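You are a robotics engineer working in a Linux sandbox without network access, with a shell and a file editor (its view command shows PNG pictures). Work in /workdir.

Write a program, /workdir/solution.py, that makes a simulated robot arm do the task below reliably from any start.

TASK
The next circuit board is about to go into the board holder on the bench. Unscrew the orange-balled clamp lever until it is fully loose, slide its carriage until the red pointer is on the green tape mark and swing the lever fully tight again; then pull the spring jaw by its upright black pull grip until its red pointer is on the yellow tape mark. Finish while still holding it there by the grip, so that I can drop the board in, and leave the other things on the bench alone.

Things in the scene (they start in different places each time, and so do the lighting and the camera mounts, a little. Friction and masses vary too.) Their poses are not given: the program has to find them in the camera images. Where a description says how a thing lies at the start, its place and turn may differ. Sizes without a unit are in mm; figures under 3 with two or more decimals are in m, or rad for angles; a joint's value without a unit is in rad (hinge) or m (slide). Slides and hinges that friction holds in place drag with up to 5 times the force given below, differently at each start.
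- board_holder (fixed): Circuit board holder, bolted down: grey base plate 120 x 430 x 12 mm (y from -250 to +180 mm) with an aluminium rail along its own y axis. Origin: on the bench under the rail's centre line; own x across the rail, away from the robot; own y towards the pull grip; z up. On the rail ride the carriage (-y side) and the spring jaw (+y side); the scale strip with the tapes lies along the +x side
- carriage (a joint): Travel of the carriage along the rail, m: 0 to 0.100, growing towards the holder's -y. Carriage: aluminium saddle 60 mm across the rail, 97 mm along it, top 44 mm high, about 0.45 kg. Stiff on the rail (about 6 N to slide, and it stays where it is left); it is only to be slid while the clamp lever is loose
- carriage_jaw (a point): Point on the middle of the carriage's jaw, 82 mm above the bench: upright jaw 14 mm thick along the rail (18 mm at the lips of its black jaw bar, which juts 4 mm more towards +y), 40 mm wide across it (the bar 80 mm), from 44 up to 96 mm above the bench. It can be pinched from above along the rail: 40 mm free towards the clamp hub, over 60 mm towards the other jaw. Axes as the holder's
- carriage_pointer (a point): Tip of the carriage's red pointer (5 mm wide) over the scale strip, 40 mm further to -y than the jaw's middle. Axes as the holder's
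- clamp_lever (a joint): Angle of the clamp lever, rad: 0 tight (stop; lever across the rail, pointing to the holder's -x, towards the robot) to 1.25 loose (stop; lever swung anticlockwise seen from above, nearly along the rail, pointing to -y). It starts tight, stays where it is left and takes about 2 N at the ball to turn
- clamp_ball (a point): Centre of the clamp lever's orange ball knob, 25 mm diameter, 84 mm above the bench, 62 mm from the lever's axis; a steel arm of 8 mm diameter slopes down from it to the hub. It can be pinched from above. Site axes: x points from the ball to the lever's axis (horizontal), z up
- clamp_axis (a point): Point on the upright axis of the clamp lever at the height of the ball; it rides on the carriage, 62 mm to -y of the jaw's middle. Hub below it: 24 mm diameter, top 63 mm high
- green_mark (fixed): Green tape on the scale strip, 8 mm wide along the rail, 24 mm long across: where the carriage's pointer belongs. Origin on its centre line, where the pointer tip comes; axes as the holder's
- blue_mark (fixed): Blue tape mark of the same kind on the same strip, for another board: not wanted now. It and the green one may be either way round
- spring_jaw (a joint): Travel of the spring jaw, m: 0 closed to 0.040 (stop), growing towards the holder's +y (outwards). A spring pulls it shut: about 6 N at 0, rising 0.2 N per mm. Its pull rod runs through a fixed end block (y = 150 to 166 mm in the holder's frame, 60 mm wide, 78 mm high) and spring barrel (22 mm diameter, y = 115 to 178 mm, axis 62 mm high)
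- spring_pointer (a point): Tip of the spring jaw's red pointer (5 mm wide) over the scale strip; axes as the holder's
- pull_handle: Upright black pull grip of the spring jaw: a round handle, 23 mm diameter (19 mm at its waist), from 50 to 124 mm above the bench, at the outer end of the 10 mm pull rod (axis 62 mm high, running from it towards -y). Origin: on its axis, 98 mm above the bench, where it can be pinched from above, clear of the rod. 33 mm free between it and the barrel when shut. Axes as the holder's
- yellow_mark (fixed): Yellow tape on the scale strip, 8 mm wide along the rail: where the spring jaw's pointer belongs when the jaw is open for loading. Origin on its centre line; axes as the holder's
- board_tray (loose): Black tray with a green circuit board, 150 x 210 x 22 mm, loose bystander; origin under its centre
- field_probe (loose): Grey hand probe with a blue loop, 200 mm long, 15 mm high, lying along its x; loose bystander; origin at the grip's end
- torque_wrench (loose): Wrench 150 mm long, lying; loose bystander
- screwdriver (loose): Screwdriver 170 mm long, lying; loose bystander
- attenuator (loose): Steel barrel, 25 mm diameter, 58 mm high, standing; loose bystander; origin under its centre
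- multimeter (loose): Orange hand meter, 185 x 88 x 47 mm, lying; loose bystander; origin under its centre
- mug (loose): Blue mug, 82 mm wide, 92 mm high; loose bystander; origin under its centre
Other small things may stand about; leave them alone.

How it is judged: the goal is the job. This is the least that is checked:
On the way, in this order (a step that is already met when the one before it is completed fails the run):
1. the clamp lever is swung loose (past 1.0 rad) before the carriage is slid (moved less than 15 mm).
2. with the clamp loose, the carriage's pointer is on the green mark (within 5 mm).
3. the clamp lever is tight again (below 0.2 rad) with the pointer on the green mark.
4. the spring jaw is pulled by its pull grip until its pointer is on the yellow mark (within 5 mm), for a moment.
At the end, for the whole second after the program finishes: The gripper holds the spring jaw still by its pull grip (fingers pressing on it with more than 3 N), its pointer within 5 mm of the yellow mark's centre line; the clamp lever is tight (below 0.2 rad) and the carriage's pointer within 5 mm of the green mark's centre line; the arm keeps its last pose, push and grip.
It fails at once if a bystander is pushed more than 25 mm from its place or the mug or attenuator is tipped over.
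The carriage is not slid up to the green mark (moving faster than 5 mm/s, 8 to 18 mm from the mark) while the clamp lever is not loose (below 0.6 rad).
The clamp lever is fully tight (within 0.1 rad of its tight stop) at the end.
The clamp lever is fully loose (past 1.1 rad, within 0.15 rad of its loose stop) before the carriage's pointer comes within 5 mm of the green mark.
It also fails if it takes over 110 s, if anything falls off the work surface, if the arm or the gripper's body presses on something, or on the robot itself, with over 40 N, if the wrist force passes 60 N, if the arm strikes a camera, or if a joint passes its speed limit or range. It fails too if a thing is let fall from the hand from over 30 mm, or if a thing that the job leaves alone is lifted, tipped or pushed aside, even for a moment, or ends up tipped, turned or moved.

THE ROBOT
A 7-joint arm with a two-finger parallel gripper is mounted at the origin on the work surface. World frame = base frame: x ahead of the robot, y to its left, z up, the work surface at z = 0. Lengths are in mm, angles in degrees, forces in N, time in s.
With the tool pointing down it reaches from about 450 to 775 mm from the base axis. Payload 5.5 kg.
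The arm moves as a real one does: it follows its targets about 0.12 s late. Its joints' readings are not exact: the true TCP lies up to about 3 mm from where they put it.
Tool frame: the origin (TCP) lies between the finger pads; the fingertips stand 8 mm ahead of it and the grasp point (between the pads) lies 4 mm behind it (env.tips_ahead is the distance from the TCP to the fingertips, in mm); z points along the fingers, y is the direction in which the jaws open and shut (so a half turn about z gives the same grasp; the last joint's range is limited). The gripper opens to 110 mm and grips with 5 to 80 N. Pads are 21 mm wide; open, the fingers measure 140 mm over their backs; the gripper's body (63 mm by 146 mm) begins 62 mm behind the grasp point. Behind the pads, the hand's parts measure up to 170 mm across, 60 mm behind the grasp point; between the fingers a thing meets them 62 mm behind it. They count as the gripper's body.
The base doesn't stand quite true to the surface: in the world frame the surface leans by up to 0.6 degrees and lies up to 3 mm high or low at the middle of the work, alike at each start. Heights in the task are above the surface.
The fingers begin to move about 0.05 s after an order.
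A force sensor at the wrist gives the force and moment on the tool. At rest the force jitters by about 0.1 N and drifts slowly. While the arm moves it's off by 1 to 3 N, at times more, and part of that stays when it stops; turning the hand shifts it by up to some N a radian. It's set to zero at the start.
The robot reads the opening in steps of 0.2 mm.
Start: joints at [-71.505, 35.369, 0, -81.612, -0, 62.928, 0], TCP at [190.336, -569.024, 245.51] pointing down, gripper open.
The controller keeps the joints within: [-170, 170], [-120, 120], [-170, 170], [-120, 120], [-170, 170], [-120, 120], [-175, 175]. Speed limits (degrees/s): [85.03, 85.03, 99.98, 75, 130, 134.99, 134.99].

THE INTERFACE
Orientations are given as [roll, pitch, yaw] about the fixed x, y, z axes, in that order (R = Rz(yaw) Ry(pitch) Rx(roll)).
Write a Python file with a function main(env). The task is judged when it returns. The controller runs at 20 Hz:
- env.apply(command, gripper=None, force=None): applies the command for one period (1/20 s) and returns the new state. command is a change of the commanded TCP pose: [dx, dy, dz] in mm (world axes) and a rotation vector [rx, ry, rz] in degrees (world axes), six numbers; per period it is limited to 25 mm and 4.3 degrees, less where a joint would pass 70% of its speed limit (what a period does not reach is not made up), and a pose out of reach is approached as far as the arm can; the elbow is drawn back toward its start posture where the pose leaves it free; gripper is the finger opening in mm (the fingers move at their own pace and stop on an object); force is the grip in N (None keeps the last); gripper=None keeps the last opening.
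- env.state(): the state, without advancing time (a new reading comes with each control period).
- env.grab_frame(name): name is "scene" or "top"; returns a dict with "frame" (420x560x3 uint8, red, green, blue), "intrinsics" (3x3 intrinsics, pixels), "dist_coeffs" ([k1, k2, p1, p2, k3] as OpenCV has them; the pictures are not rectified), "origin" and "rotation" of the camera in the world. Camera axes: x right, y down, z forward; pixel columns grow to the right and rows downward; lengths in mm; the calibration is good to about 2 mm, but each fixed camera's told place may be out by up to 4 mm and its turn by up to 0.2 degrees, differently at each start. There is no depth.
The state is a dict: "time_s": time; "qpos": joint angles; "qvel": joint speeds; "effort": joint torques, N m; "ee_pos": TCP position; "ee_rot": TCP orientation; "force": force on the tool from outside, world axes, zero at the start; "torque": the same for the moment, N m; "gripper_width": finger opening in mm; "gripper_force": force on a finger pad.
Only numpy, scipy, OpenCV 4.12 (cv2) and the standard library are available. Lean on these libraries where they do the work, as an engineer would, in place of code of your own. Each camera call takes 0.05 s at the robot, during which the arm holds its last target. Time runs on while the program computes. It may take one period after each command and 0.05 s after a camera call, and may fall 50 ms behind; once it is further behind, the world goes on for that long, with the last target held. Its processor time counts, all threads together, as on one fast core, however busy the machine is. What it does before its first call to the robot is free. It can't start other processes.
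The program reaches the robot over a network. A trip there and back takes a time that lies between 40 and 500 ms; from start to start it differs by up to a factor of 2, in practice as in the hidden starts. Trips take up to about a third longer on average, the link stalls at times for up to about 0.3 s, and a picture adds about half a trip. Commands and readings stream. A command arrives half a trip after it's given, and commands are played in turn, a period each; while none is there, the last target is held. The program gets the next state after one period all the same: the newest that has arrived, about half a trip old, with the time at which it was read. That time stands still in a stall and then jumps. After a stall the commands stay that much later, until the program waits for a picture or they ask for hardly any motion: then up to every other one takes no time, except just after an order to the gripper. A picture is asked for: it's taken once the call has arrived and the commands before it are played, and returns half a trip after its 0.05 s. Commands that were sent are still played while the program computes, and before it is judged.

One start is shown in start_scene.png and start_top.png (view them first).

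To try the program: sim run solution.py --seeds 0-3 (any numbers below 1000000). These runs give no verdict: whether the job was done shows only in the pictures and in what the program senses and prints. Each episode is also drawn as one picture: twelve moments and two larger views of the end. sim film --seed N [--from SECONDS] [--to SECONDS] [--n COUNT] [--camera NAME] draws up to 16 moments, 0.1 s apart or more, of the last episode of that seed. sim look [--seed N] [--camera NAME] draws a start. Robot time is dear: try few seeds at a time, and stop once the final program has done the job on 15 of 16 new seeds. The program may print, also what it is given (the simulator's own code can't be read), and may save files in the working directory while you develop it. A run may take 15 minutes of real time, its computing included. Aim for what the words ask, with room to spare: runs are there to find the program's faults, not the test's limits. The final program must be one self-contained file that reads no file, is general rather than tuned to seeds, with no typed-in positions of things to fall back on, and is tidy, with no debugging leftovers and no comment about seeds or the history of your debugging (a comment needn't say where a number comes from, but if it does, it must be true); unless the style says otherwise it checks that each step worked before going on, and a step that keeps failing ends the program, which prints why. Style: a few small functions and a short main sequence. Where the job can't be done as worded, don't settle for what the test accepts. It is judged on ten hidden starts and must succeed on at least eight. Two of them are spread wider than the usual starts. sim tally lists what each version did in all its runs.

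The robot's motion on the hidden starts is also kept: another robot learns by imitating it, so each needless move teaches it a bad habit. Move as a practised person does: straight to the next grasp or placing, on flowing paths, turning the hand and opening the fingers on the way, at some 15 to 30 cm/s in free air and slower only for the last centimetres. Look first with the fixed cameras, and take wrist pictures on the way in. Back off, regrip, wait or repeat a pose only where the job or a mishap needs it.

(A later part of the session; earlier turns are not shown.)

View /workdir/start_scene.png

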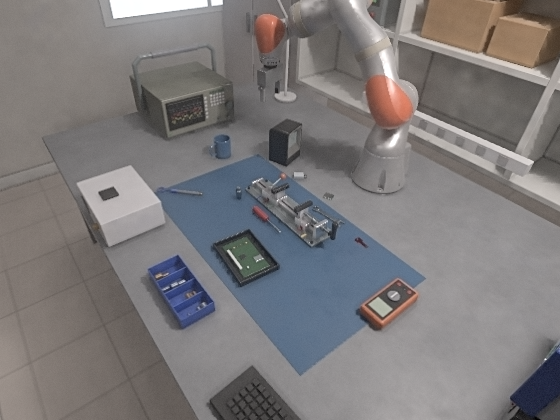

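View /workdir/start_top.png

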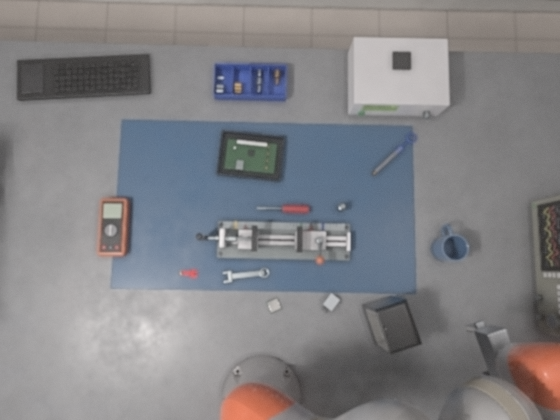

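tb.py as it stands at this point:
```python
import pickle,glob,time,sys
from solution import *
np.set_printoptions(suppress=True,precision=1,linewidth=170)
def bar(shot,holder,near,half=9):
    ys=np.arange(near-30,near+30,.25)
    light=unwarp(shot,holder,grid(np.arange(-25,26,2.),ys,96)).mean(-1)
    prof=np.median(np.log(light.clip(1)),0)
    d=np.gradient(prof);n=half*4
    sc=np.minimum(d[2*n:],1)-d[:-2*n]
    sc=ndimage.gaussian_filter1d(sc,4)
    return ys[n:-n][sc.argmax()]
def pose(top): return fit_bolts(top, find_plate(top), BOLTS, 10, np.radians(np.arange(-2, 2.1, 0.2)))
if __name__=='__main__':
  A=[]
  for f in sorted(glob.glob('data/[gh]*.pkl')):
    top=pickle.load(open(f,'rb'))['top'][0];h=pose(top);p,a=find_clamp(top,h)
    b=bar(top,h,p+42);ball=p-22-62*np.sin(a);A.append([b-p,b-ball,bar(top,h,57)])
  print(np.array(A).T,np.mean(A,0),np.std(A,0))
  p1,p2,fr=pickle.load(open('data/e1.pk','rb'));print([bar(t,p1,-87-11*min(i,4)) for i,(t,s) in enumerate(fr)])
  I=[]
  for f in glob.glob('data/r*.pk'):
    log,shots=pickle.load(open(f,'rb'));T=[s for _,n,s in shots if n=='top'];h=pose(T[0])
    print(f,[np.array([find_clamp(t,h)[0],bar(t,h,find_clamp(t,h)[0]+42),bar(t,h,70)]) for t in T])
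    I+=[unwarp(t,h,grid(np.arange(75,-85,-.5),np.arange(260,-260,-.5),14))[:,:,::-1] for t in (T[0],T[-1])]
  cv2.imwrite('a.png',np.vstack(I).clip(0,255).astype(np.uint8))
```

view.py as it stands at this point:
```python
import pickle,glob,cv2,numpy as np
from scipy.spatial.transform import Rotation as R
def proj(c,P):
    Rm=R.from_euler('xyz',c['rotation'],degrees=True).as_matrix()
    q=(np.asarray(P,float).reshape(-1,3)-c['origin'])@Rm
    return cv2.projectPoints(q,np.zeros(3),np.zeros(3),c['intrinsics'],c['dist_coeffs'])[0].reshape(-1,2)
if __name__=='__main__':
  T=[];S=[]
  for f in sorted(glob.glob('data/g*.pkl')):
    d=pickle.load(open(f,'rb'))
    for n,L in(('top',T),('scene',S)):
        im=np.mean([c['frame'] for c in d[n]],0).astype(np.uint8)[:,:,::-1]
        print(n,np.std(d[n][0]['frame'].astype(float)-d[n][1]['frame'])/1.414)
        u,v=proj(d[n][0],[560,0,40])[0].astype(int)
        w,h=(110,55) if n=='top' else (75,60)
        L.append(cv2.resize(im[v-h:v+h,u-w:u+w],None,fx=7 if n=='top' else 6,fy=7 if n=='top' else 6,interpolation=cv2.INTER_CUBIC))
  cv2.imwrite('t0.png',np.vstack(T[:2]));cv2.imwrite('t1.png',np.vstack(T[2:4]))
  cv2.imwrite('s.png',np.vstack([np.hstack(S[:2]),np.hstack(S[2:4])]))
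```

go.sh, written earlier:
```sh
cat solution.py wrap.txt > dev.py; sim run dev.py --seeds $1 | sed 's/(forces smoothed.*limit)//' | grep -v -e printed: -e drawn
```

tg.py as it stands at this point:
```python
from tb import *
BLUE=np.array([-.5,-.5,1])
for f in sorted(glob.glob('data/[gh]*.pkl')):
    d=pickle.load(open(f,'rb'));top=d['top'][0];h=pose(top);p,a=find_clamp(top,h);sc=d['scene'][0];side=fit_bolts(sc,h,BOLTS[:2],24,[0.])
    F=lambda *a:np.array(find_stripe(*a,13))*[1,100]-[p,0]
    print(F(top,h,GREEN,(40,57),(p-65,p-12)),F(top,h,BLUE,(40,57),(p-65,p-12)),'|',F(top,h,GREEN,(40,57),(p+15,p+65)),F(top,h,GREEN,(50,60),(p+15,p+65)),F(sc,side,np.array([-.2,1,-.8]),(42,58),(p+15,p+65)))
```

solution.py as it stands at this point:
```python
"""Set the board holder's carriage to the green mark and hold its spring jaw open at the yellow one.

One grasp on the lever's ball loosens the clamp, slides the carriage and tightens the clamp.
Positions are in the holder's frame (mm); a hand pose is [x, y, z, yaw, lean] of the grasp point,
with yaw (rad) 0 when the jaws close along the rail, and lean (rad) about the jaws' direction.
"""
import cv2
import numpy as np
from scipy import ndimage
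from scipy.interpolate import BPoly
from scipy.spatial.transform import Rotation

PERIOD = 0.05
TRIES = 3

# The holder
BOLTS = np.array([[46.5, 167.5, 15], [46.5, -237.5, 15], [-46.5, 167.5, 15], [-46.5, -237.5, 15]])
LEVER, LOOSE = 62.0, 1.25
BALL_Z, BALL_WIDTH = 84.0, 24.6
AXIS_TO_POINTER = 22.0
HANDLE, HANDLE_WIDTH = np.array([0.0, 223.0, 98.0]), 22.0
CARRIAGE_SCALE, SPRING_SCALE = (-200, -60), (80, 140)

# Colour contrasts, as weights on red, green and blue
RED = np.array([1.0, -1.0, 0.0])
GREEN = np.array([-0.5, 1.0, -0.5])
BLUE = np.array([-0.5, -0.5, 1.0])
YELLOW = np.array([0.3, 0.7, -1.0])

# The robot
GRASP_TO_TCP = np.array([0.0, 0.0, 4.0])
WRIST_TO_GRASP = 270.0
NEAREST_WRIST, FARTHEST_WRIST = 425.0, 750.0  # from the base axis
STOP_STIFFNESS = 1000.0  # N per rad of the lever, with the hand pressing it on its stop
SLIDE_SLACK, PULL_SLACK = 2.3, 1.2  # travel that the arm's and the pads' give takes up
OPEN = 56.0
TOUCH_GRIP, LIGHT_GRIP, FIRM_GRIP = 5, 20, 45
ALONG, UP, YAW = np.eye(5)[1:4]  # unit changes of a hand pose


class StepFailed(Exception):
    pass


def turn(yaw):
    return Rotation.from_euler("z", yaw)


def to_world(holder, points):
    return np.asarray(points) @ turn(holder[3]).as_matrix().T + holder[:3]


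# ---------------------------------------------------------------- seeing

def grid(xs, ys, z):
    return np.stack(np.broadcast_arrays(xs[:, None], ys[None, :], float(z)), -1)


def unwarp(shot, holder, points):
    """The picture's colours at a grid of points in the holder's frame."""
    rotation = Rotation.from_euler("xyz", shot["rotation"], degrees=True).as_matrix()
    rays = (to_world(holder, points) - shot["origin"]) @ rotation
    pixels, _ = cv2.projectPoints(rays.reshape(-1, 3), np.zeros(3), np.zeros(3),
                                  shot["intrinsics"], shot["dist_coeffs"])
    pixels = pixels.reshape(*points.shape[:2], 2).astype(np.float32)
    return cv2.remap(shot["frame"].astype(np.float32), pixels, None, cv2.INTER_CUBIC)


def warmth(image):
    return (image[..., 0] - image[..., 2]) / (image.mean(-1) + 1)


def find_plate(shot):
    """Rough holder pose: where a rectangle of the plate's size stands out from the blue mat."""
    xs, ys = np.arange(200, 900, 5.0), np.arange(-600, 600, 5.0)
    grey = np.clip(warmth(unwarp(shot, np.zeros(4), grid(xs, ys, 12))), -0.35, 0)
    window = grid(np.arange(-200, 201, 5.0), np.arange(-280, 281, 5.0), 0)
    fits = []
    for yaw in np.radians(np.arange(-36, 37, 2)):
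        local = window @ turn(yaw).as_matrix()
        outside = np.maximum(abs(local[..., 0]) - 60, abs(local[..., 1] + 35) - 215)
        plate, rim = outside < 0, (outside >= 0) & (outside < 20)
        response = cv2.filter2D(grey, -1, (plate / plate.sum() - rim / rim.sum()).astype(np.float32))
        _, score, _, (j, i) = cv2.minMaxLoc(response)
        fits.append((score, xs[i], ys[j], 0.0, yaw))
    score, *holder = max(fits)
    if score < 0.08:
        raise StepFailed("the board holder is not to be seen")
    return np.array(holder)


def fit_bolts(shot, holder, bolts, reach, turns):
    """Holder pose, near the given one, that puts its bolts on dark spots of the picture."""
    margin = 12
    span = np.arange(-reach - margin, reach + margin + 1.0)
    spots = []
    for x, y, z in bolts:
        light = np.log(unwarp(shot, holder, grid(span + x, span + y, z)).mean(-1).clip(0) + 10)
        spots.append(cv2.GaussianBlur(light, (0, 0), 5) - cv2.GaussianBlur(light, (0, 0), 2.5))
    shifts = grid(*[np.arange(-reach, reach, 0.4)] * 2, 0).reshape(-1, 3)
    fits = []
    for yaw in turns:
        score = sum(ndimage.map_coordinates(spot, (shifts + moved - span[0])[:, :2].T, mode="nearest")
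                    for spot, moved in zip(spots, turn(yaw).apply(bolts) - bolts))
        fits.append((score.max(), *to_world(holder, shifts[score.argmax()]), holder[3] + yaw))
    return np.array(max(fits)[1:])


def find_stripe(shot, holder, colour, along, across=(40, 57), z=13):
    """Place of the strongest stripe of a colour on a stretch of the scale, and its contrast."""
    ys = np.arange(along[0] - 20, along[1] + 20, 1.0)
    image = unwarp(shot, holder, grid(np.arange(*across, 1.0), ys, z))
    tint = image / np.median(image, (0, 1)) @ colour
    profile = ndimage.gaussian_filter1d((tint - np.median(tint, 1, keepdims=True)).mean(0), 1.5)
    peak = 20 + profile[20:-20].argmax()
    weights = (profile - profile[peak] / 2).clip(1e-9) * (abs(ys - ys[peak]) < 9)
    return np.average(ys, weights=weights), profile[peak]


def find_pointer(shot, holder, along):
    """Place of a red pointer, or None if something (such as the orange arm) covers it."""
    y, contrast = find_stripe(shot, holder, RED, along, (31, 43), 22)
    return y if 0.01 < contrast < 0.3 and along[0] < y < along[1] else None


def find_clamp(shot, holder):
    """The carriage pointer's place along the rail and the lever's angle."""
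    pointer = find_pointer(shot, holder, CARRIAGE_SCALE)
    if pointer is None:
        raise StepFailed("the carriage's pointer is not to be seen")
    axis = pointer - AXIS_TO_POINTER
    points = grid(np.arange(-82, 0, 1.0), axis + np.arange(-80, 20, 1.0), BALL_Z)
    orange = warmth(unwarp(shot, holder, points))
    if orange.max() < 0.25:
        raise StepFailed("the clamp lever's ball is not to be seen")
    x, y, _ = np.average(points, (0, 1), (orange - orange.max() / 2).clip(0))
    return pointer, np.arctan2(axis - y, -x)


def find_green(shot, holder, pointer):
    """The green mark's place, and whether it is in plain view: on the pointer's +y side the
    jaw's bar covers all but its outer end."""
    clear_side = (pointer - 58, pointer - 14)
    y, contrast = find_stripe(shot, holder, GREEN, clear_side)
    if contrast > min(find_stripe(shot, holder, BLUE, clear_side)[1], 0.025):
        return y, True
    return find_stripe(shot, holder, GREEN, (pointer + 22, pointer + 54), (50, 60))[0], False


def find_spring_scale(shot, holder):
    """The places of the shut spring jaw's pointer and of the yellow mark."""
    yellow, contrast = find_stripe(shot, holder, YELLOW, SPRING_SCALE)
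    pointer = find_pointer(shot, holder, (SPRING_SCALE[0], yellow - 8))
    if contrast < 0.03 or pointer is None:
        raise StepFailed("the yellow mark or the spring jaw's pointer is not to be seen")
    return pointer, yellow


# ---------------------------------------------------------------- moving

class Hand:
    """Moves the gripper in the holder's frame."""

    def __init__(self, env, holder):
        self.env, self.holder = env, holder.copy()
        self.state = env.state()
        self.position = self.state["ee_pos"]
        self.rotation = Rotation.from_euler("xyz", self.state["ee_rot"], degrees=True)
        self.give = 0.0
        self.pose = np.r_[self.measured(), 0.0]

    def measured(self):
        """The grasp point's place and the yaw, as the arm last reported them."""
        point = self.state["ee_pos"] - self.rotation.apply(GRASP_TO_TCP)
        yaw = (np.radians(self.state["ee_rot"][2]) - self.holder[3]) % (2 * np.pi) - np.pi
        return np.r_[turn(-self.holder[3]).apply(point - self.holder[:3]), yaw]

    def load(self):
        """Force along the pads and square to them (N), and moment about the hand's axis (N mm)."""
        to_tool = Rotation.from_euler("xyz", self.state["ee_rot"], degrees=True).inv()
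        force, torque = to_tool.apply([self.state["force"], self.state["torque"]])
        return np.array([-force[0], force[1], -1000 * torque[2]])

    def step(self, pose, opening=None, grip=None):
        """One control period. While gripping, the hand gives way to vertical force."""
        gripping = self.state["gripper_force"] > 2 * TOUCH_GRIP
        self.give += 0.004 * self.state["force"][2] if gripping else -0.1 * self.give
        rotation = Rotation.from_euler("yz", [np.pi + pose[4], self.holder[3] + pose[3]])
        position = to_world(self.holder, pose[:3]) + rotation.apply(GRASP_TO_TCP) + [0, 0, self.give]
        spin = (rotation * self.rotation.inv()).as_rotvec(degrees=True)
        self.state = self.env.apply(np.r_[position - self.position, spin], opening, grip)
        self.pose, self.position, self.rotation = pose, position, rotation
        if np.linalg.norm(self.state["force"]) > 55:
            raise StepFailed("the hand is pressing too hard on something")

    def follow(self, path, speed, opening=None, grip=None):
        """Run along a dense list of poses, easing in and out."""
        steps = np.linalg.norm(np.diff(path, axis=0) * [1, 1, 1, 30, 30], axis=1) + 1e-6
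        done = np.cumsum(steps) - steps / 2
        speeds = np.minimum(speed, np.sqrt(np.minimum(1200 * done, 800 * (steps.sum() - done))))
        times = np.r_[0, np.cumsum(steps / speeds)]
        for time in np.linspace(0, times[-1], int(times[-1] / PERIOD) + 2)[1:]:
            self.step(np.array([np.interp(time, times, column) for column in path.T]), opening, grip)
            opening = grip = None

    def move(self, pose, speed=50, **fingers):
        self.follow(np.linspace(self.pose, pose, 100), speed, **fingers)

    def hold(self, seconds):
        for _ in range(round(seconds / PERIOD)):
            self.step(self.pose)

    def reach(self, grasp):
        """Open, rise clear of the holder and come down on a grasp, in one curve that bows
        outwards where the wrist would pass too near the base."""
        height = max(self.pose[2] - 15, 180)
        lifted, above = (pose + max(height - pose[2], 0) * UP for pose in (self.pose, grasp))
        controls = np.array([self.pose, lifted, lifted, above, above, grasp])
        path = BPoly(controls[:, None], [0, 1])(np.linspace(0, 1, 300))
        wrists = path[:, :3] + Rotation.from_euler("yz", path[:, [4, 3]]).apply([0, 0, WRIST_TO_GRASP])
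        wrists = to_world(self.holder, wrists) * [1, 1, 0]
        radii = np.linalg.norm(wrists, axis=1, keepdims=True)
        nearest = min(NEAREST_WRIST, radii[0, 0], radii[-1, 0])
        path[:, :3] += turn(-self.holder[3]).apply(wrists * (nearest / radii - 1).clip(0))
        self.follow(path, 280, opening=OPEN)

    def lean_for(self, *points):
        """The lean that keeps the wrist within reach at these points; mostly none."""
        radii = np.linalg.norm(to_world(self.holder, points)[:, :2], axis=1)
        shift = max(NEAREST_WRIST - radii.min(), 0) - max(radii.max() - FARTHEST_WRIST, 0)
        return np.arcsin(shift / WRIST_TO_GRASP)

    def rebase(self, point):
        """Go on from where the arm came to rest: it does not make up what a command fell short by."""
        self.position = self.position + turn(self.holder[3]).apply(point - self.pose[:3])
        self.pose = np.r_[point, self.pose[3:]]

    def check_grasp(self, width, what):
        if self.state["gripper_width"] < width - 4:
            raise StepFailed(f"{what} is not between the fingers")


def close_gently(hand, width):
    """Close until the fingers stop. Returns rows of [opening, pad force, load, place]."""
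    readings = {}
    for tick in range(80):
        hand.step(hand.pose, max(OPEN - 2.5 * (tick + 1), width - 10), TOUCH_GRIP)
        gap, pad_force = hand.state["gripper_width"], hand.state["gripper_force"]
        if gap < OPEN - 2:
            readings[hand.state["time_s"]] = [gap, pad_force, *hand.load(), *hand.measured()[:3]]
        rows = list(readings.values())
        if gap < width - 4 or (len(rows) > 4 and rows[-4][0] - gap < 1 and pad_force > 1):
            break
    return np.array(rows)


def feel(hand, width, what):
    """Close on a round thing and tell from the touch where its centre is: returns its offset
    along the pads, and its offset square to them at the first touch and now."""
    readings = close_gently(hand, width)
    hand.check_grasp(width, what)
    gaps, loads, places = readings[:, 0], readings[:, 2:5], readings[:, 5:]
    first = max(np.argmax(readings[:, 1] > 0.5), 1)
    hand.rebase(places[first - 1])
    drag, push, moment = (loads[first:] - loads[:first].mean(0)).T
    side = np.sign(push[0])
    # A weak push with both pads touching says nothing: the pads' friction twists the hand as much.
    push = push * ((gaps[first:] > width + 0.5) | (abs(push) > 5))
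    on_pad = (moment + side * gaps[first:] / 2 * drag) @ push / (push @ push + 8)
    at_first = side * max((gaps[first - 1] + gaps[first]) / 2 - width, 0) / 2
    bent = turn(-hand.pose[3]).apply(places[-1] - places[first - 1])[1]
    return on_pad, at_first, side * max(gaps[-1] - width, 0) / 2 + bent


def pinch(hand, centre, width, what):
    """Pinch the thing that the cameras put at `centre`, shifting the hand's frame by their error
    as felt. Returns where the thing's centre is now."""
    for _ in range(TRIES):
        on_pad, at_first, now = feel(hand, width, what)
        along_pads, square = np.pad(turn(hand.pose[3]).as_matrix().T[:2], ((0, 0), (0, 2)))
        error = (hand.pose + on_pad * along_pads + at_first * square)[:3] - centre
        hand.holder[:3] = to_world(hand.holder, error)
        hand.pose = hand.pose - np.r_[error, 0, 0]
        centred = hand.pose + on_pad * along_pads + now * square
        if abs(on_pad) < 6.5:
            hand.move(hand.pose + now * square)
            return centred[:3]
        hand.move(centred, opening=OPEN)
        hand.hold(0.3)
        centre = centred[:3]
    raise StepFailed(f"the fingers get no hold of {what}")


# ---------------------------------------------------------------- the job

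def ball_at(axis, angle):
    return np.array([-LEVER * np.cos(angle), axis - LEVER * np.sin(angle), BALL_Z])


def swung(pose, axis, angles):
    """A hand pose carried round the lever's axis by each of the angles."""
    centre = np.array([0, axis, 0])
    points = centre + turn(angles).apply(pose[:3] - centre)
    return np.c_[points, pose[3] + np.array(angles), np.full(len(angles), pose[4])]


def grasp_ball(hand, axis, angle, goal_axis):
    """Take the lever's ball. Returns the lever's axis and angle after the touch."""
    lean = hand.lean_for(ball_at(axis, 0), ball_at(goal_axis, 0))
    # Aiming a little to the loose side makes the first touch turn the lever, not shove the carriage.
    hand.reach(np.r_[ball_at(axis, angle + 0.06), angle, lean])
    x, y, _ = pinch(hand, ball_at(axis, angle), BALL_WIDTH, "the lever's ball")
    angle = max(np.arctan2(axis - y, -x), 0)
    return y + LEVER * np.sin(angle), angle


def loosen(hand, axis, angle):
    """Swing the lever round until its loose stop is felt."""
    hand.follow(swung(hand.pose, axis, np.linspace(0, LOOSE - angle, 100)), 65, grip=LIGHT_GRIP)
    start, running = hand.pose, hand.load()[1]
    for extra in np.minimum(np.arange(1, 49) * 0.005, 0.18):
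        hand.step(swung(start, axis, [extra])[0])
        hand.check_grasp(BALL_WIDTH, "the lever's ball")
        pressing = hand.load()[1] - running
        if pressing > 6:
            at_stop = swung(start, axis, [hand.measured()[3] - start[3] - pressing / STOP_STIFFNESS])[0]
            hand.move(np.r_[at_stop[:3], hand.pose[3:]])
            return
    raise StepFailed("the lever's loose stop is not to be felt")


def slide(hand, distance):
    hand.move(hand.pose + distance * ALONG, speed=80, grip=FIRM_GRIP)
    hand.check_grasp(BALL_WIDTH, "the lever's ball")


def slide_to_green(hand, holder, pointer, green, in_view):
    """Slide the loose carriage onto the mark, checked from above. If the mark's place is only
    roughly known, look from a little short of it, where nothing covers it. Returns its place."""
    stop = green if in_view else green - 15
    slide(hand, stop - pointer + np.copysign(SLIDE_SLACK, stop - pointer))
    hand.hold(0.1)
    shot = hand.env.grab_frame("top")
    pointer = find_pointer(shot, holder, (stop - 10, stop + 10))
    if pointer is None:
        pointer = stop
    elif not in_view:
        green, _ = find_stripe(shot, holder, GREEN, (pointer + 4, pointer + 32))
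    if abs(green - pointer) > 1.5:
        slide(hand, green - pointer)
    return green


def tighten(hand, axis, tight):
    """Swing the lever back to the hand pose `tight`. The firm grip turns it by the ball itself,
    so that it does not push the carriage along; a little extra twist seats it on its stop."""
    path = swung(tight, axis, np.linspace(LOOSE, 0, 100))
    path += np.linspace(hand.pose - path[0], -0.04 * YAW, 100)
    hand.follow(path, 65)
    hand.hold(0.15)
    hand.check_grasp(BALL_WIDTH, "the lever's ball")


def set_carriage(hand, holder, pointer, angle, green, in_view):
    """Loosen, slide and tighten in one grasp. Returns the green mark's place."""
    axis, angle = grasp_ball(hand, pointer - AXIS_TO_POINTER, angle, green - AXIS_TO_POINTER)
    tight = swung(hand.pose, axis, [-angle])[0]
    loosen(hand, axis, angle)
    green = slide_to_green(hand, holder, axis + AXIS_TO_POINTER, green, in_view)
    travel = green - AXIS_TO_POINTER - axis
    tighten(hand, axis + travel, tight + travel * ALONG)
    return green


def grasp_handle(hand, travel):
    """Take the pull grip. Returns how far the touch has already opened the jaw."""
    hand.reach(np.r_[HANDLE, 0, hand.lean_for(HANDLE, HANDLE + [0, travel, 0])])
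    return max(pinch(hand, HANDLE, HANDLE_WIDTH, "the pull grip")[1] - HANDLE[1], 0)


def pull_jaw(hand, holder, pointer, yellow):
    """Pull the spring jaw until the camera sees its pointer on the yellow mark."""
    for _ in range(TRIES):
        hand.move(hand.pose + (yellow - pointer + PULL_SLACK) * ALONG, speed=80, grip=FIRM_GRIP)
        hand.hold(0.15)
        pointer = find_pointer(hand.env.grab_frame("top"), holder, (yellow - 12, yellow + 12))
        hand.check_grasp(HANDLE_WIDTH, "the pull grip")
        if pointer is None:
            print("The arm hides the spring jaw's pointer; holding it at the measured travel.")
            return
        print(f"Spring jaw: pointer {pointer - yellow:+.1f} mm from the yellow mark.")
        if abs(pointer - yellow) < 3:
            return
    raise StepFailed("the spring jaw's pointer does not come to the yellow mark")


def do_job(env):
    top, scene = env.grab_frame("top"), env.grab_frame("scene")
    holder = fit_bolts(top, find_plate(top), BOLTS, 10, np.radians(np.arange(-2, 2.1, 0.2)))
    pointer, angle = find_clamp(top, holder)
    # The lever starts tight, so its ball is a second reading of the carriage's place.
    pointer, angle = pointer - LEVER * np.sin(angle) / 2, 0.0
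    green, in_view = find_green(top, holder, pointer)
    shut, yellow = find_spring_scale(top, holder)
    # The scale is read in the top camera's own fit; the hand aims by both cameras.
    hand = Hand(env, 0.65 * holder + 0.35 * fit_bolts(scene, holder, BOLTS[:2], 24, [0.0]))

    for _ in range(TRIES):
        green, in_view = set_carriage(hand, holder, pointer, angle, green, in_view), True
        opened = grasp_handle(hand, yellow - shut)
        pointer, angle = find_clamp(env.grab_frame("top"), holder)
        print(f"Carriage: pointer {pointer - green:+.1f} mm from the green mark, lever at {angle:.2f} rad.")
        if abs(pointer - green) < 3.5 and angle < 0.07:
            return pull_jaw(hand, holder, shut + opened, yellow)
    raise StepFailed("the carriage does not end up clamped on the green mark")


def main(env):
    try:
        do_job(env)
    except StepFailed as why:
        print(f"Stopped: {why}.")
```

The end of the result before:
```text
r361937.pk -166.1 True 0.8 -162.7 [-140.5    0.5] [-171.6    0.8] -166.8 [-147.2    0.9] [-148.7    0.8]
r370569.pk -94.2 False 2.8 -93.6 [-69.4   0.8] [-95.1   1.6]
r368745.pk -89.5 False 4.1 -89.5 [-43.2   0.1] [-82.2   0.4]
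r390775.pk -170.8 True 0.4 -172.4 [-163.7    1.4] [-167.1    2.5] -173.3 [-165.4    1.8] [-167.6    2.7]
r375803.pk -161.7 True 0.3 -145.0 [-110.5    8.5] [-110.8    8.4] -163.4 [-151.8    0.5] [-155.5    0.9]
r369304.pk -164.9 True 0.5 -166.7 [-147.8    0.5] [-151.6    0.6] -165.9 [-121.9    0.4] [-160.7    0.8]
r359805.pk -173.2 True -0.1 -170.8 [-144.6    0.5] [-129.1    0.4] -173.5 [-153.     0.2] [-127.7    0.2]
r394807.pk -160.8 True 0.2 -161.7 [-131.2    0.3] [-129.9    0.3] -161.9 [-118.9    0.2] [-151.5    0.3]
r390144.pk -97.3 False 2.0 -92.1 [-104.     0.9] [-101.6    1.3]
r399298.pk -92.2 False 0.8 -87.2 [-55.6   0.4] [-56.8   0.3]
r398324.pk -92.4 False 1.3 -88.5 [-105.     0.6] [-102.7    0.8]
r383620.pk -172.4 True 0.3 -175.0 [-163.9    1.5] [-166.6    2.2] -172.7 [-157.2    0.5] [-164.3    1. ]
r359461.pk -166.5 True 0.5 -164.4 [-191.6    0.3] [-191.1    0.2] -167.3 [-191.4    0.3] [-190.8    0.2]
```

```bash
cd /workdir; python3 - <<'E'
s=open('solution.py').read()
def rep(a,b):
    global s
    assert s.count(a)==1,a
    s=s.replace(a,b)
rep('''on the pointer's +y side the
    jaw's bar covers all but its outer end."""''','''on the pointer's +y side the
    jaw's bar covers most or all of it. Unseen, it is taken to be under the bar's near edge."""''')
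rep('''    return find_stripe(shot, holder, GREEN, (pointer + 22, pointer + 54), (50, 60))[0], False
''','''    y, contrast = find_stripe(shot, holder, GREEN, (pointer + 22, pointer + 54), (50, 60))
    return (y if contrast > 0.012 else pointer + POINTER_TO_BAR), False
''')
rep("AXIS_TO_POINTER = 22.0","AXIS_TO_POINTER, POINTER_TO_BAR = 22.0, 33.0")
a=s.index("def slide_to_green");b=s.index("def tighten")
s=s[:a]+'''def slide_to_green(hand, holder, pointer, green, in_view):
    """Slide the loose carriage onto the mark, checked from above. If the mark's place is only
    roughly known, look from a little short of it, where nothing covers it. Returns its place."""
    slack = np.copysign(SLIDE_SLACK, green - pointer)
    for _ in range(TRIES):
        stop = green if in_view else green - 14
        slide(hand, stop - pointer + slack)
        hand.hold(0.1)
        shot = hand.env.grab_frame("top")
        seen = find_pointer(shot, holder, (stop - 10, stop + 10))
        pointer, slack = (stop if seen is None else seen), 0.0
        if seen is not None and not in_view:
            green, contrast = find_stripe(shot, holder, GREEN, (pointer + 4, pointer + 32))
            if contrast < 0.018:
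                green = pointer + 24
                continue
        if abs(green - pointer) > 1.5:
            slide(hand, green - pointer)
        return green
    raise StepFailed("the green mark is not to be found")


'''+s[b:]
open('solution.py','w').write(s)
E
sh go.sh 203;  sim run solution.py --seeds 300-307 | sed 's/(forces smoothed.*limit)//' | grep -v printed:
```

```text
seed 203: ran (15.29 s, 0.09 s of it while the program computed)
  peaks : {'wrist_N': 24.7, 'joint_speed': 0.4}
    Carriage: pointer +1.6 mm from the green mark, lever at 0.03 rad.
    Spring jaw: pointer -0.7 mm from the yellow mark.
    id 399298
1 run
seed 300: ran (15.51 s, 0.09 s of it while the program computed)
  peaks : {'wrist_N': 24.36, 'joint_speed': 0.42}
    Carriage: pointer -0.9 mm from the green mark, lever at 0.01 rad.
    Spring jaw: pointer +0.0 mm from the yellow mark.
seed 301: ran (15.3 s, 0.08 s of it while the program computed)
  peaks : {'wrist_N': 29.61, 'joint_speed': 0.37}
    Carriage: pointer -0.4 mm from the green mark, lever at -0.00 rad.
    Spring jaw: pointer +0.1 mm from the yellow mark.
seed 302: ran (16.17 s, 0.09 s of it while the program computed)
  peaks : {'wrist_N': 38.75, 'joint_speed': 0.38}
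    Carriage: pointer -1.1 mm from the green mark, lever at -0.01 rad.
    Spring jaw: pointer +0.0 mm from the yellow mark.
seed 303: ran (14.82 s, 0.08 s of it while the program computed)
  peaks : {'wrist_N': 24.18, 'joint_speed': 0.37}
    Carriage: pointer -1.7 mm from the green mark, lever at -0.02 rad.
    Spring jaw: pointer -0.5 mm from the yellow mark.
seed 304: ran (16.57 s, 0.08 s of it while the program computed)
  peaks : {'wrist_N': 31.25, 'joint_speed': 0.41}
    Carriage: pointer +0.2 mm from the green mark, lever at -0.01 rad.
    Spring jaw: pointer -1.1 mm from the yellow mark.
seed 305: ran (15.37 s, 0.09 s of it while the program computed)
  peaks : {'wrist_N': 22.88, 'joint_speed': 0.38}
    Carriage: pointer -1.4 mm from the green mark, lever at -0.01 rad.
    Spring jaw: pointer +0.0 mm from the yellow mark.
seed 306: ran (15.37 s, 0.1 s of it while the program computed)
  peaks : {'wrist_N': 25.44, 'joint_speed': 0.38}
    Carriage: pointer -0.6 mm from the green mark, lever at 0.00 rad.
    Spring jaw: pointer -1.4 mm from the yellow mark.
seed 307: ran (15.74 s, 0.09 s of it while the program computed)
  peaks : {'wrist_N': 21.7, 'joint_speed': 0.38}
    Carriage: pointer -0.7 mm from the green mark, lever at -0.00 rad.
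    Spring jaw: pointer -0.5 mm from the yellow mark.
seed 300 drawn, picture: /workdir/pics/film_60_300.png
seed 301 drawn, picture: /workdir/pics/film_60_301.png
seed 302 drawn, picture: /workdir/pics/film_60_302.png
seed 303 drawn, picture: /workdir/pics/film_60_303.png
seed 304 drawn, picture: /workdir/pics/film_60_304.png
seed 305 drawn, picture: /workdir/pics/film_60_305.png
seed 306 drawn, picture: /workdir/pics/film_60_306.png
seed 307 drawn, picture: /workdir/pics/film_60_307.png
8 run
```

```bash
cd /workdir; cat solution.py; awk 'length>110' solution.py
```

```text
"""Set the board holder's carriage to the green mark and hold its spring jaw open at the yellow one.

One grasp on the lever's ball loosens the clamp, slides the carriage and tightens the clamp.
Positions are in the holder's frame (mm); a hand pose is [x, y, z, yaw, lean] of the grasp point,
with yaw (rad) 0 when the jaws close along the rail, and lean (rad) about the jaws' direction.
"""
import cv2
import numpy as np
from scipy import ndimage
from scipy.interpolate import BPoly
from scipy.spatial.transform import Rotation

PERIOD = 0.05
TRIES = 3

# The holder
BOLTS = np.array([[46.5, 167.5, 15], [46.5, -237.5, 15], [-46.5, 167.5, 15], [-46.5, -237.5, 15]])
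LEVER, LOOSE = 62.0, 1.25
BALL_Z, BALL_WIDTH = 84.0, 24.6
AXIS_TO_POINTER, POINTER_TO_BAR = 22.0, 33.0
HANDLE, HANDLE_WIDTH = np.array([0.0, 223.0, 98.0]), 22.0
CARRIAGE_SCALE, SPRING_SCALE = (-200, -60), (80, 140)

# Colour contrasts, as weights on red, green and blue
RED = np.array([1.0, -1.0, 0.0])
GREEN = np.array([-0.5, 1.0, -0.5])
BLUE = np.array([-0.5, -0.5, 1.0])
YELLOW = np.array([0.3, 0.7, -1.0])

# The robot
GRASP_TO_TCP = np.array([0.0, 0.0, 4.0])
WRIST_TO_GRASP = 270.0
NEAREST_WRIST, FARTHEST_WRIST = 425.0, 750.0  # from the base axis
STOP_STIFFNESS = 1000.0  # N per rad of the lever, with the hand pressing it on its stop
SLIDE_SLACK, PULL_SLACK = 2.3, 1.2  # travel that the arm's and the pads' give takes up
OPEN = 56.0
TOUCH_GRIP, LIGHT_GRIP, FIRM_GRIP = 5, 20, 45
ALONG, UP, YAW = np.eye(5)[1:4]  # unit changes of a hand pose


class StepFailed(Exception):
    pass


def turn(yaw):
    return Rotation.from_euler("z", yaw)


def to_world(holder, points):
    return np.asarray(points) @ turn(holder[3]).as_matrix().T + holder[:3]


# ---------------------------------------------------------------- seeing

def grid(xs, ys, z):
    return np.stack(np.broadcast_arrays(xs[:, None], ys[None, :], float(z)), -1)


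def unwarp(shot, holder, points):
    """The picture's colours at a grid of points in the holder's frame."""
    rotation = Rotation.from_euler("xyz", shot["rotation"], degrees=True).as_matrix()
    rays = (to_world(holder, points) - shot["origin"]) @ rotation
    pixels, _ = cv2.projectPoints(rays.reshape(-1, 3), np.zeros(3), np.zeros(3),
                                  shot["intrinsics"], shot["dist_coeffs"])
    pixels = pixels.reshape(*points.shape[:2], 2).astype(np.float32)
    return cv2.remap(shot["frame"].astype(np.float32), pixels, None, cv2.INTER_CUBIC)


def warmth(image):
    return (image[..., 0] - image[..., 2]) / (image.mean(-1) + 1)


def find_plate(shot):
    """Rough holder pose: where a rectangle of the plate's size stands out from the blue mat."""
    xs, ys = np.arange(200, 900, 5.0), np.arange(-600, 600, 5.0)
    grey = np.clip(warmth(unwarp(shot, np.zeros(4), grid(xs, ys, 12))), -0.35, 0)
    window = grid(np.arange(-200, 201, 5.0), np.arange(-280, 281, 5.0), 0)
    fits = []
    for yaw in np.radians(np.arange(-36, 37, 2)):
        local = window @ turn(yaw).as_matrix()
        outside = np.maximum(abs(local[..., 0]) - 60, abs(local[..., 1] + 35) - 215)
        plate, rim = outside < 0, (outside >= 0) & (outside < 20)
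        response = cv2.filter2D(grey, -1, (plate / plate.sum() - rim / rim.sum()).astype(np.float32))
        _, score, _, (j, i) = cv2.minMaxLoc(response)
        fits.append((score, xs[i], ys[j], 0.0, yaw))
    score, *holder = max(fits)
    if score < 0.08:
        raise StepFailed("the board holder is not to be seen")
    return np.array(holder)


def fit_bolts(shot, holder, bolts, reach, turns):
    """Holder pose, near the given one, that puts its bolts on dark spots of the picture."""
    margin = 12
    span = np.arange(-reach - margin, reach + margin + 1.0)
    spots = []
    for x, y, z in bolts:
        light = np.log(unwarp(shot, holder, grid(span + x, span + y, z)).mean(-1).clip(0) + 10)
        spots.append(cv2.GaussianBlur(light, (0, 0), 5) - cv2.GaussianBlur(light, (0, 0), 2.5))
    shifts = grid(*[np.arange(-reach, reach, 0.4)] * 2, 0).reshape(-1, 3)
    fits = []
    for yaw in turns:
        score = sum(ndimage.map_coordinates(spot, (shifts + moved - span[0])[:, :2].T, mode="nearest")
                    for spot, moved in zip(spots, turn(yaw).apply(bolts) - bolts))
        fits.append((score.max(), *to_world(holder, shifts[score.argmax()]), holder[3] + yaw))
    return np.array(max(fits)[1:])


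def find_stripe(shot, holder, colour, along, across=(40, 57), z=13):
    """Place of the strongest stripe of a colour on a stretch of the scale, and its contrast."""
    ys = np.arange(along[0] - 20, along[1] + 20, 1.0)
    image = unwarp(shot, holder, grid(np.arange(*across, 1.0), ys, z))
    tint = image / np.median(image, (0, 1)) @ colour
    profile = ndimage.gaussian_filter1d((tint - np.median(tint, 1, keepdims=True)).mean(0), 1.5)
    peak = 20 + profile[20:-20].argmax()
    weights = (profile - profile[peak] / 2).clip(1e-9) * (abs(ys - ys[peak]) < 9)
    return np.average(ys, weights=weights), profile[peak]


def find_pointer(shot, holder, along):
    """Place of a red pointer, or None if something (such as the orange arm) covers it."""
    y, contrast = find_stripe(shot, holder, RED, along, (31, 43), 22)
    return y if 0.01 < contrast < 0.3 and along[0] < y < along[1] else None


def find_clamp(shot, holder):
    """The carriage pointer's place along the rail and the lever's angle."""
    pointer = find_pointer(shot, holder, CARRIAGE_SCALE)
    if pointer is None:
        raise StepFailed("the carriage's pointer is not to be seen")
    axis = pointer - AXIS_TO_POINTER
    points = grid(np.arange(-82, 0, 1.0), axis + np.arange(-80, 20, 1.0), BALL_Z)
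    orange = warmth(unwarp(shot, holder, points))
    if orange.max() < 0.25:
        raise StepFailed("the clamp lever's ball is not to be seen")
    x, y, _ = np.average(points, (0, 1), (orange - orange.max() / 2).clip(0))
    return pointer, np.arctan2(axis - y, -x)


def find_green(shot, holder, pointer):
    """The green mark's place, and whether it is in plain view: on the pointer's +y side the
    jaw's bar covers most or all of it. Unseen, it is taken to be under the bar's near edge."""
    clear_side = (pointer - 58, pointer - 14)
    y, contrast = find_stripe(shot, holder, GREEN, clear_side)
    if contrast > min(find_stripe(shot, holder, BLUE, clear_side)[1], 0.025):
        return y, True
    y, contrast = find_stripe(shot, holder, GREEN, (pointer + 22, pointer + 54), (50, 60))
    return (y if contrast > 0.012 else pointer + POINTER_TO_BAR), False


def find_spring_scale(shot, holder):
    """The places of the shut spring jaw's pointer and of the yellow mark."""
    yellow, contrast = find_stripe(shot, holder, YELLOW, SPRING_SCALE)
    pointer = find_pointer(shot, holder, (SPRING_SCALE[0], yellow - 8))
    if contrast < 0.03 or pointer is None:
        raise StepFailed("the yellow mark or the spring jaw's pointer is not to be seen")
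    return pointer, yellow


# ---------------------------------------------------------------- moving

class Hand:
    """Moves the gripper in the holder's frame."""

    def __init__(self, env, holder):
        self.env, self.holder = env, holder.copy()
        self.state = env.state()
        self.position = self.state["ee_pos"]
        self.rotation = Rotation.from_euler("xyz", self.state["ee_rot"], degrees=True)
        self.give = 0.0
        self.pose = np.r_[self.measured(), 0.0]

    def measured(self):
        """The grasp point's place and the yaw, as the arm last reported them."""
        point = self.state["ee_pos"] - self.rotation.apply(GRASP_TO_TCP)
        yaw = (np.radians(self.state["ee_rot"][2]) - self.holder[3]) % (2 * np.pi) - np.pi
        return np.r_[turn(-self.holder[3]).apply(point - self.holder[:3]), yaw]

    def load(self):
        """Force along the pads and square to them (N), and moment about the hand's axis (N mm)."""
        to_tool = Rotation.from_euler("xyz", self.state["ee_rot"], degrees=True).inv()
        force, torque = to_tool.apply([self.state["force"], self.state["torque"]])
        return np.array([-force[0], force[1], -1000 * torque[2]])

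    def step(self, pose, opening=None, grip=None):
        """One control period. While gripping, the hand gives way to vertical force."""
        gripping = self.state["gripper_force"] > 2 * TOUCH_GRIP
        self.give += 0.004 * self.state["force"][2] if gripping else -0.1 * self.give
        rotation = Rotation.from_euler("yz", [np.pi + pose[4], self.holder[3] + pose[3]])
        position = to_world(self.holder, pose[:3]) + rotation.apply(GRASP_TO_TCP) + [0, 0, self.give]
        spin = (rotation * self.rotation.inv()).as_rotvec(degrees=True)
        self.state = self.env.apply(np.r_[position - self.position, spin], opening, grip)
        self.pose, self.position, self.rotation = pose, position, rotation
        if np.linalg.norm(self.state["force"]) > 55:
            raise StepFailed("the hand is pressing too hard on something")

    def follow(self, path, speed, opening=None, grip=None):
        """Run along a dense list of poses, easing in and out."""
        steps = np.linalg.norm(np.diff(path, axis=0) * [1, 1, 1, 30, 30], axis=1) + 1e-6
        done = np.cumsum(steps) - steps / 2
        speeds = np.minimum(speed, np.sqrt(np.minimum(1200 * done, 800 * (steps.sum() - done))))
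        times = np.r_[0, np.cumsum(steps / speeds)]
        for time in np.linspace(0, times[-1], int(times[-1] / PERIOD) + 2)[1:]:
            self.step(np.array([np.interp(time, times, column) for column in path.T]), opening, grip)
            opening = grip = None

    def move(self, pose, speed=50, **fingers):
        self.follow(np.linspace(self.pose, pose, 100), speed, **fingers)

    def hold(self, seconds):
        for _ in range(round(seconds / PERIOD)):
            self.step(self.pose)

    def reach(self, grasp):
        """Open, rise clear of the holder and come down on a grasp, in one curve that bows
        outwards where the wrist would pass too near the base."""
        height = max(self.pose[2] - 15, 180)
        lifted, above = (pose + max(height - pose[2], 0) * UP for pose in (self.pose, grasp))
        controls = np.array([self.pose, lifted, lifted, above, above, grasp])
        path = BPoly(controls[:, None], [0, 1])(np.linspace(0, 1, 300))
        wrists = path[:, :3] + Rotation.from_euler("yz", path[:, [4, 3]]).apply([0, 0, WRIST_TO_GRASP])
        wrists = to_world(self.holder, wrists) * [1, 1, 0]
        radii = np.linalg.norm(wrists, axis=1, keepdims=True)
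        nearest = min(NEAREST_WRIST, radii[0, 0], radii[-1, 0])
        path[:, :3] += turn(-self.holder[3]).apply(wrists * (nearest / radii - 1).clip(0))
        self.follow(path, 280, opening=OPEN)

    def lean_for(self, *points):
        """The lean that keeps the wrist within reach at these points; mostly none."""
        radii = np.linalg.norm(to_world(self.holder, points)[:, :2], axis=1)
        shift = max(NEAREST_WRIST - radii.min(), 0) - max(radii.max() - FARTHEST_WRIST, 0)
        return np.arcsin(shift / WRIST_TO_GRASP)

    def rebase(self, point):
        """Go on from where the arm came to rest: it does not make up what a command fell short by."""
        self.position = self.position + turn(self.holder[3]).apply(point - self.pose[:3])
        self.pose = np.r_[point, self.pose[3:]]

    def check_grasp(self, width, what):
        if self.state["gripper_width"] < width - 4:
            raise StepFailed(f"{what} is not between the fingers")


def close_gently(hand, width):
    """Close until the fingers stop. Returns rows of [opening, pad force, load, place]."""
    readings = {}
    for tick in range(80):
        hand.step(hand.pose, max(OPEN - 2.5 * (tick + 1), width - 10), TOUCH_GRIP)
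        gap, pad_force = hand.state["gripper_width"], hand.state["gripper_force"]
        if gap < OPEN - 2:
            readings[hand.state["time_s"]] = [gap, pad_force, *hand.load(), *hand.measured()[:3]]
        rows = list(readings.values())
        if gap < width - 4 or (len(rows) > 4 and rows[-4][0] - gap < 1 and pad_force > 1):
            break
    return np.array(rows)


def feel(hand, width, what):
    """Close on a round thing and tell from the touch where its centre is: returns its offset
    along the pads, and its offset square to them at the first touch and now."""
    readings = close_gently(hand, width)
    hand.check_grasp(width, what)
    gaps, loads, places = readings[:, 0], readings[:, 2:5], readings[:, 5:]
    first = max(np.argmax(readings[:, 1] > 0.5), 1)
    hand.rebase(places[first - 1])
    drag, push, moment = (loads[first:] - loads[:first].mean(0)).T
    side = np.sign(push[0])
    # A weak push with both pads touching says nothing: the pads' friction twists the hand as much.
    push = push * ((gaps[first:] > width + 0.5) | (abs(push) > 5))
    on_pad = (moment + side * gaps[first:] / 2 * drag) @ push / (push @ push + 8)
    at_first = side * max((gaps[first - 1] + gaps[first]) / 2 - width, 0) / 2
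    bent = turn(-hand.pose[3]).apply(places[-1] - places[first - 1])[1]
    return on_pad, at_first, side * max(gaps[-1] - width, 0) / 2 + bent


def pinch(hand, centre, width, what):
    """Pinch the thing that the cameras put at `centre`, shifting the hand's frame by their error
    as felt. Returns where the thing's centre is now."""
    for _ in range(TRIES):
        on_pad, at_first, now = feel(hand, width, what)
        along_pads, square = np.pad(turn(hand.pose[3]).as_matrix().T[:2], ((0, 0), (0, 2)))
        error = (hand.pose + on_pad * along_pads + at_first * square)[:3] - centre
        hand.holder[:3] = to_world(hand.holder, error)
        hand.pose = hand.pose - np.r_[error, 0, 0]
        centred = hand.pose + on_pad * along_pads + now * square
        if abs(on_pad) < 6.5:
            hand.move(hand.pose + now * square)
            return centred[:3]
        hand.move(centred, opening=OPEN)
        hand.hold(0.3)
        centre = centred[:3]
    raise StepFailed(f"the fingers get no hold of {what}")


# ---------------------------------------------------------------- the job

def ball_at(axis, angle):
    return np.array([-LEVER * np.cos(angle), axis - LEVER * np.sin(angle), BALL_Z])


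def swung(pose, axis, angles):
    """A hand pose carried round the lever's axis by each of the angles."""
    centre = np.array([0, axis, 0])
    points = centre + turn(angles).apply(pose[:3] - centre)
    return np.c_[points, pose[3] + np.array(angles), np.full(len(angles), pose[4])]


def grasp_ball(hand, axis, angle, goal_axis):
    """Take the lever's ball. Returns the lever's axis and angle after the touch."""
    lean = hand.lean_for(ball_at(axis, 0), ball_at(goal_axis, 0))
    # Aiming a little to the loose side makes the first touch turn the lever, not shove the carriage.
    hand.reach(np.r_[ball_at(axis, angle + 0.06), angle, lean])
    x, y, _ = pinch(hand, ball_at(axis, angle), BALL_WIDTH, "the lever's ball")
    angle = max(np.arctan2(axis - y, -x), 0)
    return y + LEVER * np.sin(angle), angle


def loosen(hand, axis, angle):
    """Swing the lever round until its loose stop is felt."""
    hand.follow(swung(hand.pose, axis, np.linspace(0, LOOSE - angle, 100)), 65, grip=LIGHT_GRIP)
    start, running = hand.pose, hand.load()[1]
    for extra in np.minimum(np.arange(1, 49) * 0.005, 0.18):
        hand.step(swung(start, axis, [extra])[0])
        hand.check_grasp(BALL_WIDTH, "the lever's ball")
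        pressing = hand.load()[1] - running
        if pressing > 6:
            at_stop = swung(start, axis, [hand.measured()[3] - start[3] - pressing / STOP_STIFFNESS])[0]
            hand.move(np.r_[at_stop[:3], hand.pose[3:]])
            return
    raise StepFailed("the lever's loose stop is not to be felt")


def slide(hand, distance):
    hand.move(hand.pose + distance * ALONG, speed=80, grip=FIRM_GRIP)
    hand.check_grasp(BALL_WIDTH, "the lever's ball")


def slide_to_green(hand, holder, pointer, green, in_view):
    """Slide the loose carriage onto the mark, checked from above. If the mark's place is only
    roughly known, look from a little short of it, where nothing covers it. Returns its place."""
    slack = np.copysign(SLIDE_SLACK, green - pointer)
    for _ in range(TRIES):
        stop = green if in_view else green - 14
        slide(hand, stop - pointer + slack)
        hand.hold(0.1)
        shot = hand.env.grab_frame("top")
        seen = find_pointer(shot, holder, (stop - 10, stop + 10))
        pointer, slack = (stop if seen is None else seen), 0.0
        if seen is not None and not in_view:
            green, contrast = find_stripe(shot, holder, GREEN, (pointer + 4, pointer + 32))
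            if contrast < 0.018:
                green = pointer + 24
                continue
        if abs(green - pointer) > 1.5:
            slide(hand, green - pointer)
        return green
    raise StepFailed("the green mark is not to be found")


def tighten(hand, axis, tight):
    """Swing the lever back to the hand pose `tight`. The firm grip turns it by the ball itself,
    so that it does not push the carriage along; a little extra twist seats it on its stop."""
    path = swung(tight, axis, np.linspace(LOOSE, 0, 100))
    path += np.linspace(hand.pose - path[0], -0.04 * YAW, 100)
    hand.follow(path, 65)
    hand.hold(0.15)
    hand.check_grasp(BALL_WIDTH, "the lever's ball")


def set_carriage(hand, holder, pointer, angle, green, in_view):
    """Loosen, slide and tighten in one grasp. Returns the green mark's place."""
    axis, angle = grasp_ball(hand, pointer - AXIS_TO_POINTER, angle, green - AXIS_TO_POINTER)
    tight = swung(hand.pose, axis, [-angle])[0]
    loosen(hand, axis, angle)
    green = slide_to_green(hand, holder, axis + AXIS_TO_POINTER, green, in_view)
    travel = green - AXIS_TO_POINTER - axis
    tighten(hand, axis + travel, tight + travel * ALONG)
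    return green


def grasp_handle(hand, travel):
    """Take the pull grip. Returns how far the touch has already opened the jaw."""
    hand.reach(np.r_[HANDLE, 0, hand.lean_for(HANDLE, HANDLE + [0, travel, 0])])
    return max(pinch(hand, HANDLE, HANDLE_WIDTH, "the pull grip")[1] - HANDLE[1], 0)


def pull_jaw(hand, holder, pointer, yellow):
    """Pull the spring jaw until the camera sees its pointer on the yellow mark."""
    for _ in range(TRIES):
        hand.move(hand.pose + (yellow - pointer + PULL_SLACK) * ALONG, speed=80, grip=FIRM_GRIP)
        hand.hold(0.15)
        pointer = find_pointer(hand.env.grab_frame("top"), holder, (yellow - 12, yellow + 12))
        hand.check_grasp(HANDLE_WIDTH, "the pull grip")
        if pointer is None:
            print("The arm hides the spring jaw's pointer; holding it at the measured travel.")
            return
        print(f"Spring jaw: pointer {pointer - yellow:+.1f} mm from the yellow mark.")
        if abs(pointer - yellow) < 3:
            return
    raise StepFailed("the spring jaw's pointer does not come to the yellow mark")


def do_job(env):
    top, scene = env.grab_frame("top"), env.grab_frame("scene")
    holder = fit_bolts(top, find_plate(top), BOLTS, 10, np.radians(np.arange(-2, 2.1, 0.2)))
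    pointer, angle = find_clamp(top, holder)
    # The lever starts tight, so its ball is a second reading of the carriage's place.
    pointer, angle = pointer - LEVER * np.sin(angle) / 2, 0.0
    green, in_view = find_green(top, holder, pointer)
    shut, yellow = find_spring_scale(top, holder)
    # The scale is read in the top camera's own fit; the hand aims by both cameras.
    hand = Hand(env, 0.65 * holder + 0.35 * fit_bolts(scene, holder, BOLTS[:2], 24, [0.0]))

    for _ in range(TRIES):
        green, in_view = set_carriage(hand, holder, pointer, angle, green, in_view), True
        opened = grasp_handle(hand, yellow - shut)
        pointer, angle = find_clamp(env.grab_frame("top"), holder)
        print(f"Carriage: pointer {pointer - green:+.1f} mm from the green mark, lever at {angle:.2f} rad.")
        if abs(pointer - green) < 3.5 and angle < 0.07:
            return pull_jaw(hand, holder, shut + opened, yellow)
    raise StepFailed("the carriage does not end up clamped on the green mark")


def main(env):
    try:
        do_job(env)
    except StepFailed as why:
        print(f"Stopped: {why}.")
```

```bash
cd /workdir; python3 - <<'E'
from tb import *
from view import proj
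for f in sorted(glob.glob('data/[gh]*.pkl')):
    top=pickle.load(open(f,'rb'))['top'][0];h=pose(top);out=[]
    for a,b in(((-110,-400),(30,400)),((30,-400),(-110,400)),((-50,-400),(-50,400))):
        m=np.zeros((420,560),np.uint8)
        cv2.fillPoly(m,[proj(top,to_world(h,[[*a,0],[*b,0],[-300,400,0],[-300,-400,0]])).round().astype(np.int32)],1)
        cv2.fillPoly(m,[proj(top,to_world(h,[[61,181,12],[61,-251,12],[-61,-251,12],[-61,181,12]])).round().astype(np.int32)],0)
        t=dict(top);fr=top['frame'].copy();fr[m>0]=np.median(top['frame'][310:340,30:80],(0,1));t['frame']=fr
        d=pose(t)-h;out.append([d[0],d[1],np.degrees(d[3])])
    print(np.array(out).ravel())
E
sed 's/425.0, 750.0/520.0, 750.0/' solution.py | cat - wrap.txt > dev_lean.py; sim run dev_lean.py --seeds 18 | grep -v drawn
```

```bash
cd /workdir; sim run solution.py --seeds 308-315 | sed 's/(forces smoothed.*limit)//' | grep -v printed:
```

```text
[ 0.1 -0.2  0.   0.4 -0.1  0.   0.1 -0.2  0. ]
[ 0.1  0.   0.   0.1 -0.   0.   0.1  0.   0. ]
[ 0.1 -0.2  0.  -0.2 -0.   0.   0.1 -0.2  0. ]
[-0.2  0.2  0.  -0.3  0.2  0.  -0.   0.1  0. ]
[ 0.1  0.2  0.   0.2  0.1  0.   0.3 -0.1  0. ]
[-0.1  0.4  0.   0.1  0.   0.  -0.1  0.4  0. ]
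[ 1.6  0.1 -0.2  0.7  0.   0.   1.6  0.1  0. ]
[-0.   0.2 -0.  -0.   0.2 -0.   0.6 -0.  -0. ]
[ 0.2 -0.3  0.   0.1 -0.1  0.   0.1 -0.1  0. ]
[-0.2  0.  -0.  -0.2 -0.   0.  -0.3  0.2  0. ]
[-0.1  0.   0.  -0.2 -0.2  0.  -0.  -0.2  0. ]
[ 0.  -0.3  0.  -0.1  0.1  0.  -0.3 -0.1  0. ]
[ 0.1  0.   0.  -0.2 -0.1  0.  -0.2 -0.2  0. ]
[-0.3  0.1  0.  -0.3 -0.2  0.  -0.3 -0.2  0. ]
[ 0.   0.2  0.  -0.2  0.   0.  -0.3 -0.1  0. ]
[0.1 0.  0.  0.1 0.2 0.  0.1 0.  0. ]
[ 0.1 -0.   0.   0.2  0.1  0.   0.1 -0.   0. ]
[ 0.1  0.1  0.   0.1 -0.1  0.   0.1 -0.1  0. ]
[ 0.3  0.1 -0.2 -0.2 -0.2  0.  -0.  -0.1  0. ]
[-0.  -0.   0.   0.2 -0.2  0.   0.2 -0.2  0. ]
seed 18: ran (15.77 s, 0.07 s of it while the program computed)
  peaks (forces smoothed over 0.04 s; joint_speed as a share of its limit): {'wrist_N': 31.25, 'joint_speed': 0.35}
  printed:
    Carriage: pointer -0.4 mm from the green mark, lever at 0.00 rad.
    Spring jaw: pointer -0.9 mm from the yellow mark.
    id 379581
1 run
```

```text
seed 308: ran (15.2 s, 0.1 s of it while the program computed)
  peaks : {'wrist_N': 21.9, 'joint_speed': 0.38}
    Carriage: pointer +1.5 mm from the green mark, lever at 0.03 rad.
    Spring jaw: pointer -0.4 mm from the yellow mark.
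seed 309: ran (1.82 s, 0.09 s of it while the program computed)
  peaks : {'wrist_N': 0.03, 'joint_speed': 0.0}
    Stopped: the yellow mark or the spring jaw's pointer is not to be seen.
seed 310: ran (15.01 s, 0.08 s of it while the program computed)
  peaks : {'wrist_N': 33.41, 'joint_speed': 0.4}
    Carriage: pointer -1.2 mm from the green mark, lever at -0.01 rad.
    Spring jaw: pointer -1.2 mm from the yellow mark.
seed 311: ran (14.69 s, 0.09 s of it while the program computed)
  peaks : {'wrist_N': 21.85, 'joint_speed': 0.39}
    Carriage: pointer +1.3 mm from the green mark, lever at 0.01 rad.
    Spring jaw: pointer -0.1 mm from the yellow mark.
seed 312: ran (15.57 s, 0.08 s of it while the program computed)
  peaks : {'wrist_N': 24.86, 'joint_speed': 0.42}
    Carriage: pointer -0.8 mm from the green mark, lever at -0.00 rad.
    Spring jaw: pointer -1.0 mm from the yellow mark.
seed 313: ran (14.87 s, 0.07 s of it while the program computed)
  peaks : {'wrist_N': 23.06, 'joint_speed': 0.39}
    Carriage: pointer -0.9 mm from the green mark, lever at 0.01 rad.
    Spring jaw: pointer -0.1 mm from the yellow mark.
seed 314: ran (15.37 s, 0.08 s of it while the program computed)
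  peaks : {'wrist_N': 26.32, 'joint_speed': 0.38}
    Carriage: pointer -0.3 mm from the green mark, lever at 0.01 rad.
    Spring jaw: pointer -0.9 mm from the yellow mark.
seed 315: ran (5.49 s, 0.08 s of it while the program computed)
  peaks : {'wrist_N': 2.56, 'joint_speed': 0.27}
    Stopped: the lever's ball is not between the fingers.
seed 308 drawn, picture: /workdir/pics/film_69_308.png
seed 310 drawn, picture: /workdir/pics/film_69_310.png
seed 311 drawn, picture: /workdir/pics/film_69_311.png
seed 312 drawn, picture: /workdir/pics/film_69_312.png
seed 313 drawn, picture: /workdir/pics/film_69_313.png
seed 314 drawn, picture: /workdir/pics/film_69_314.png
seed 315 drawn, picture: /workdir/pics/film_69_315.png
8 run
```

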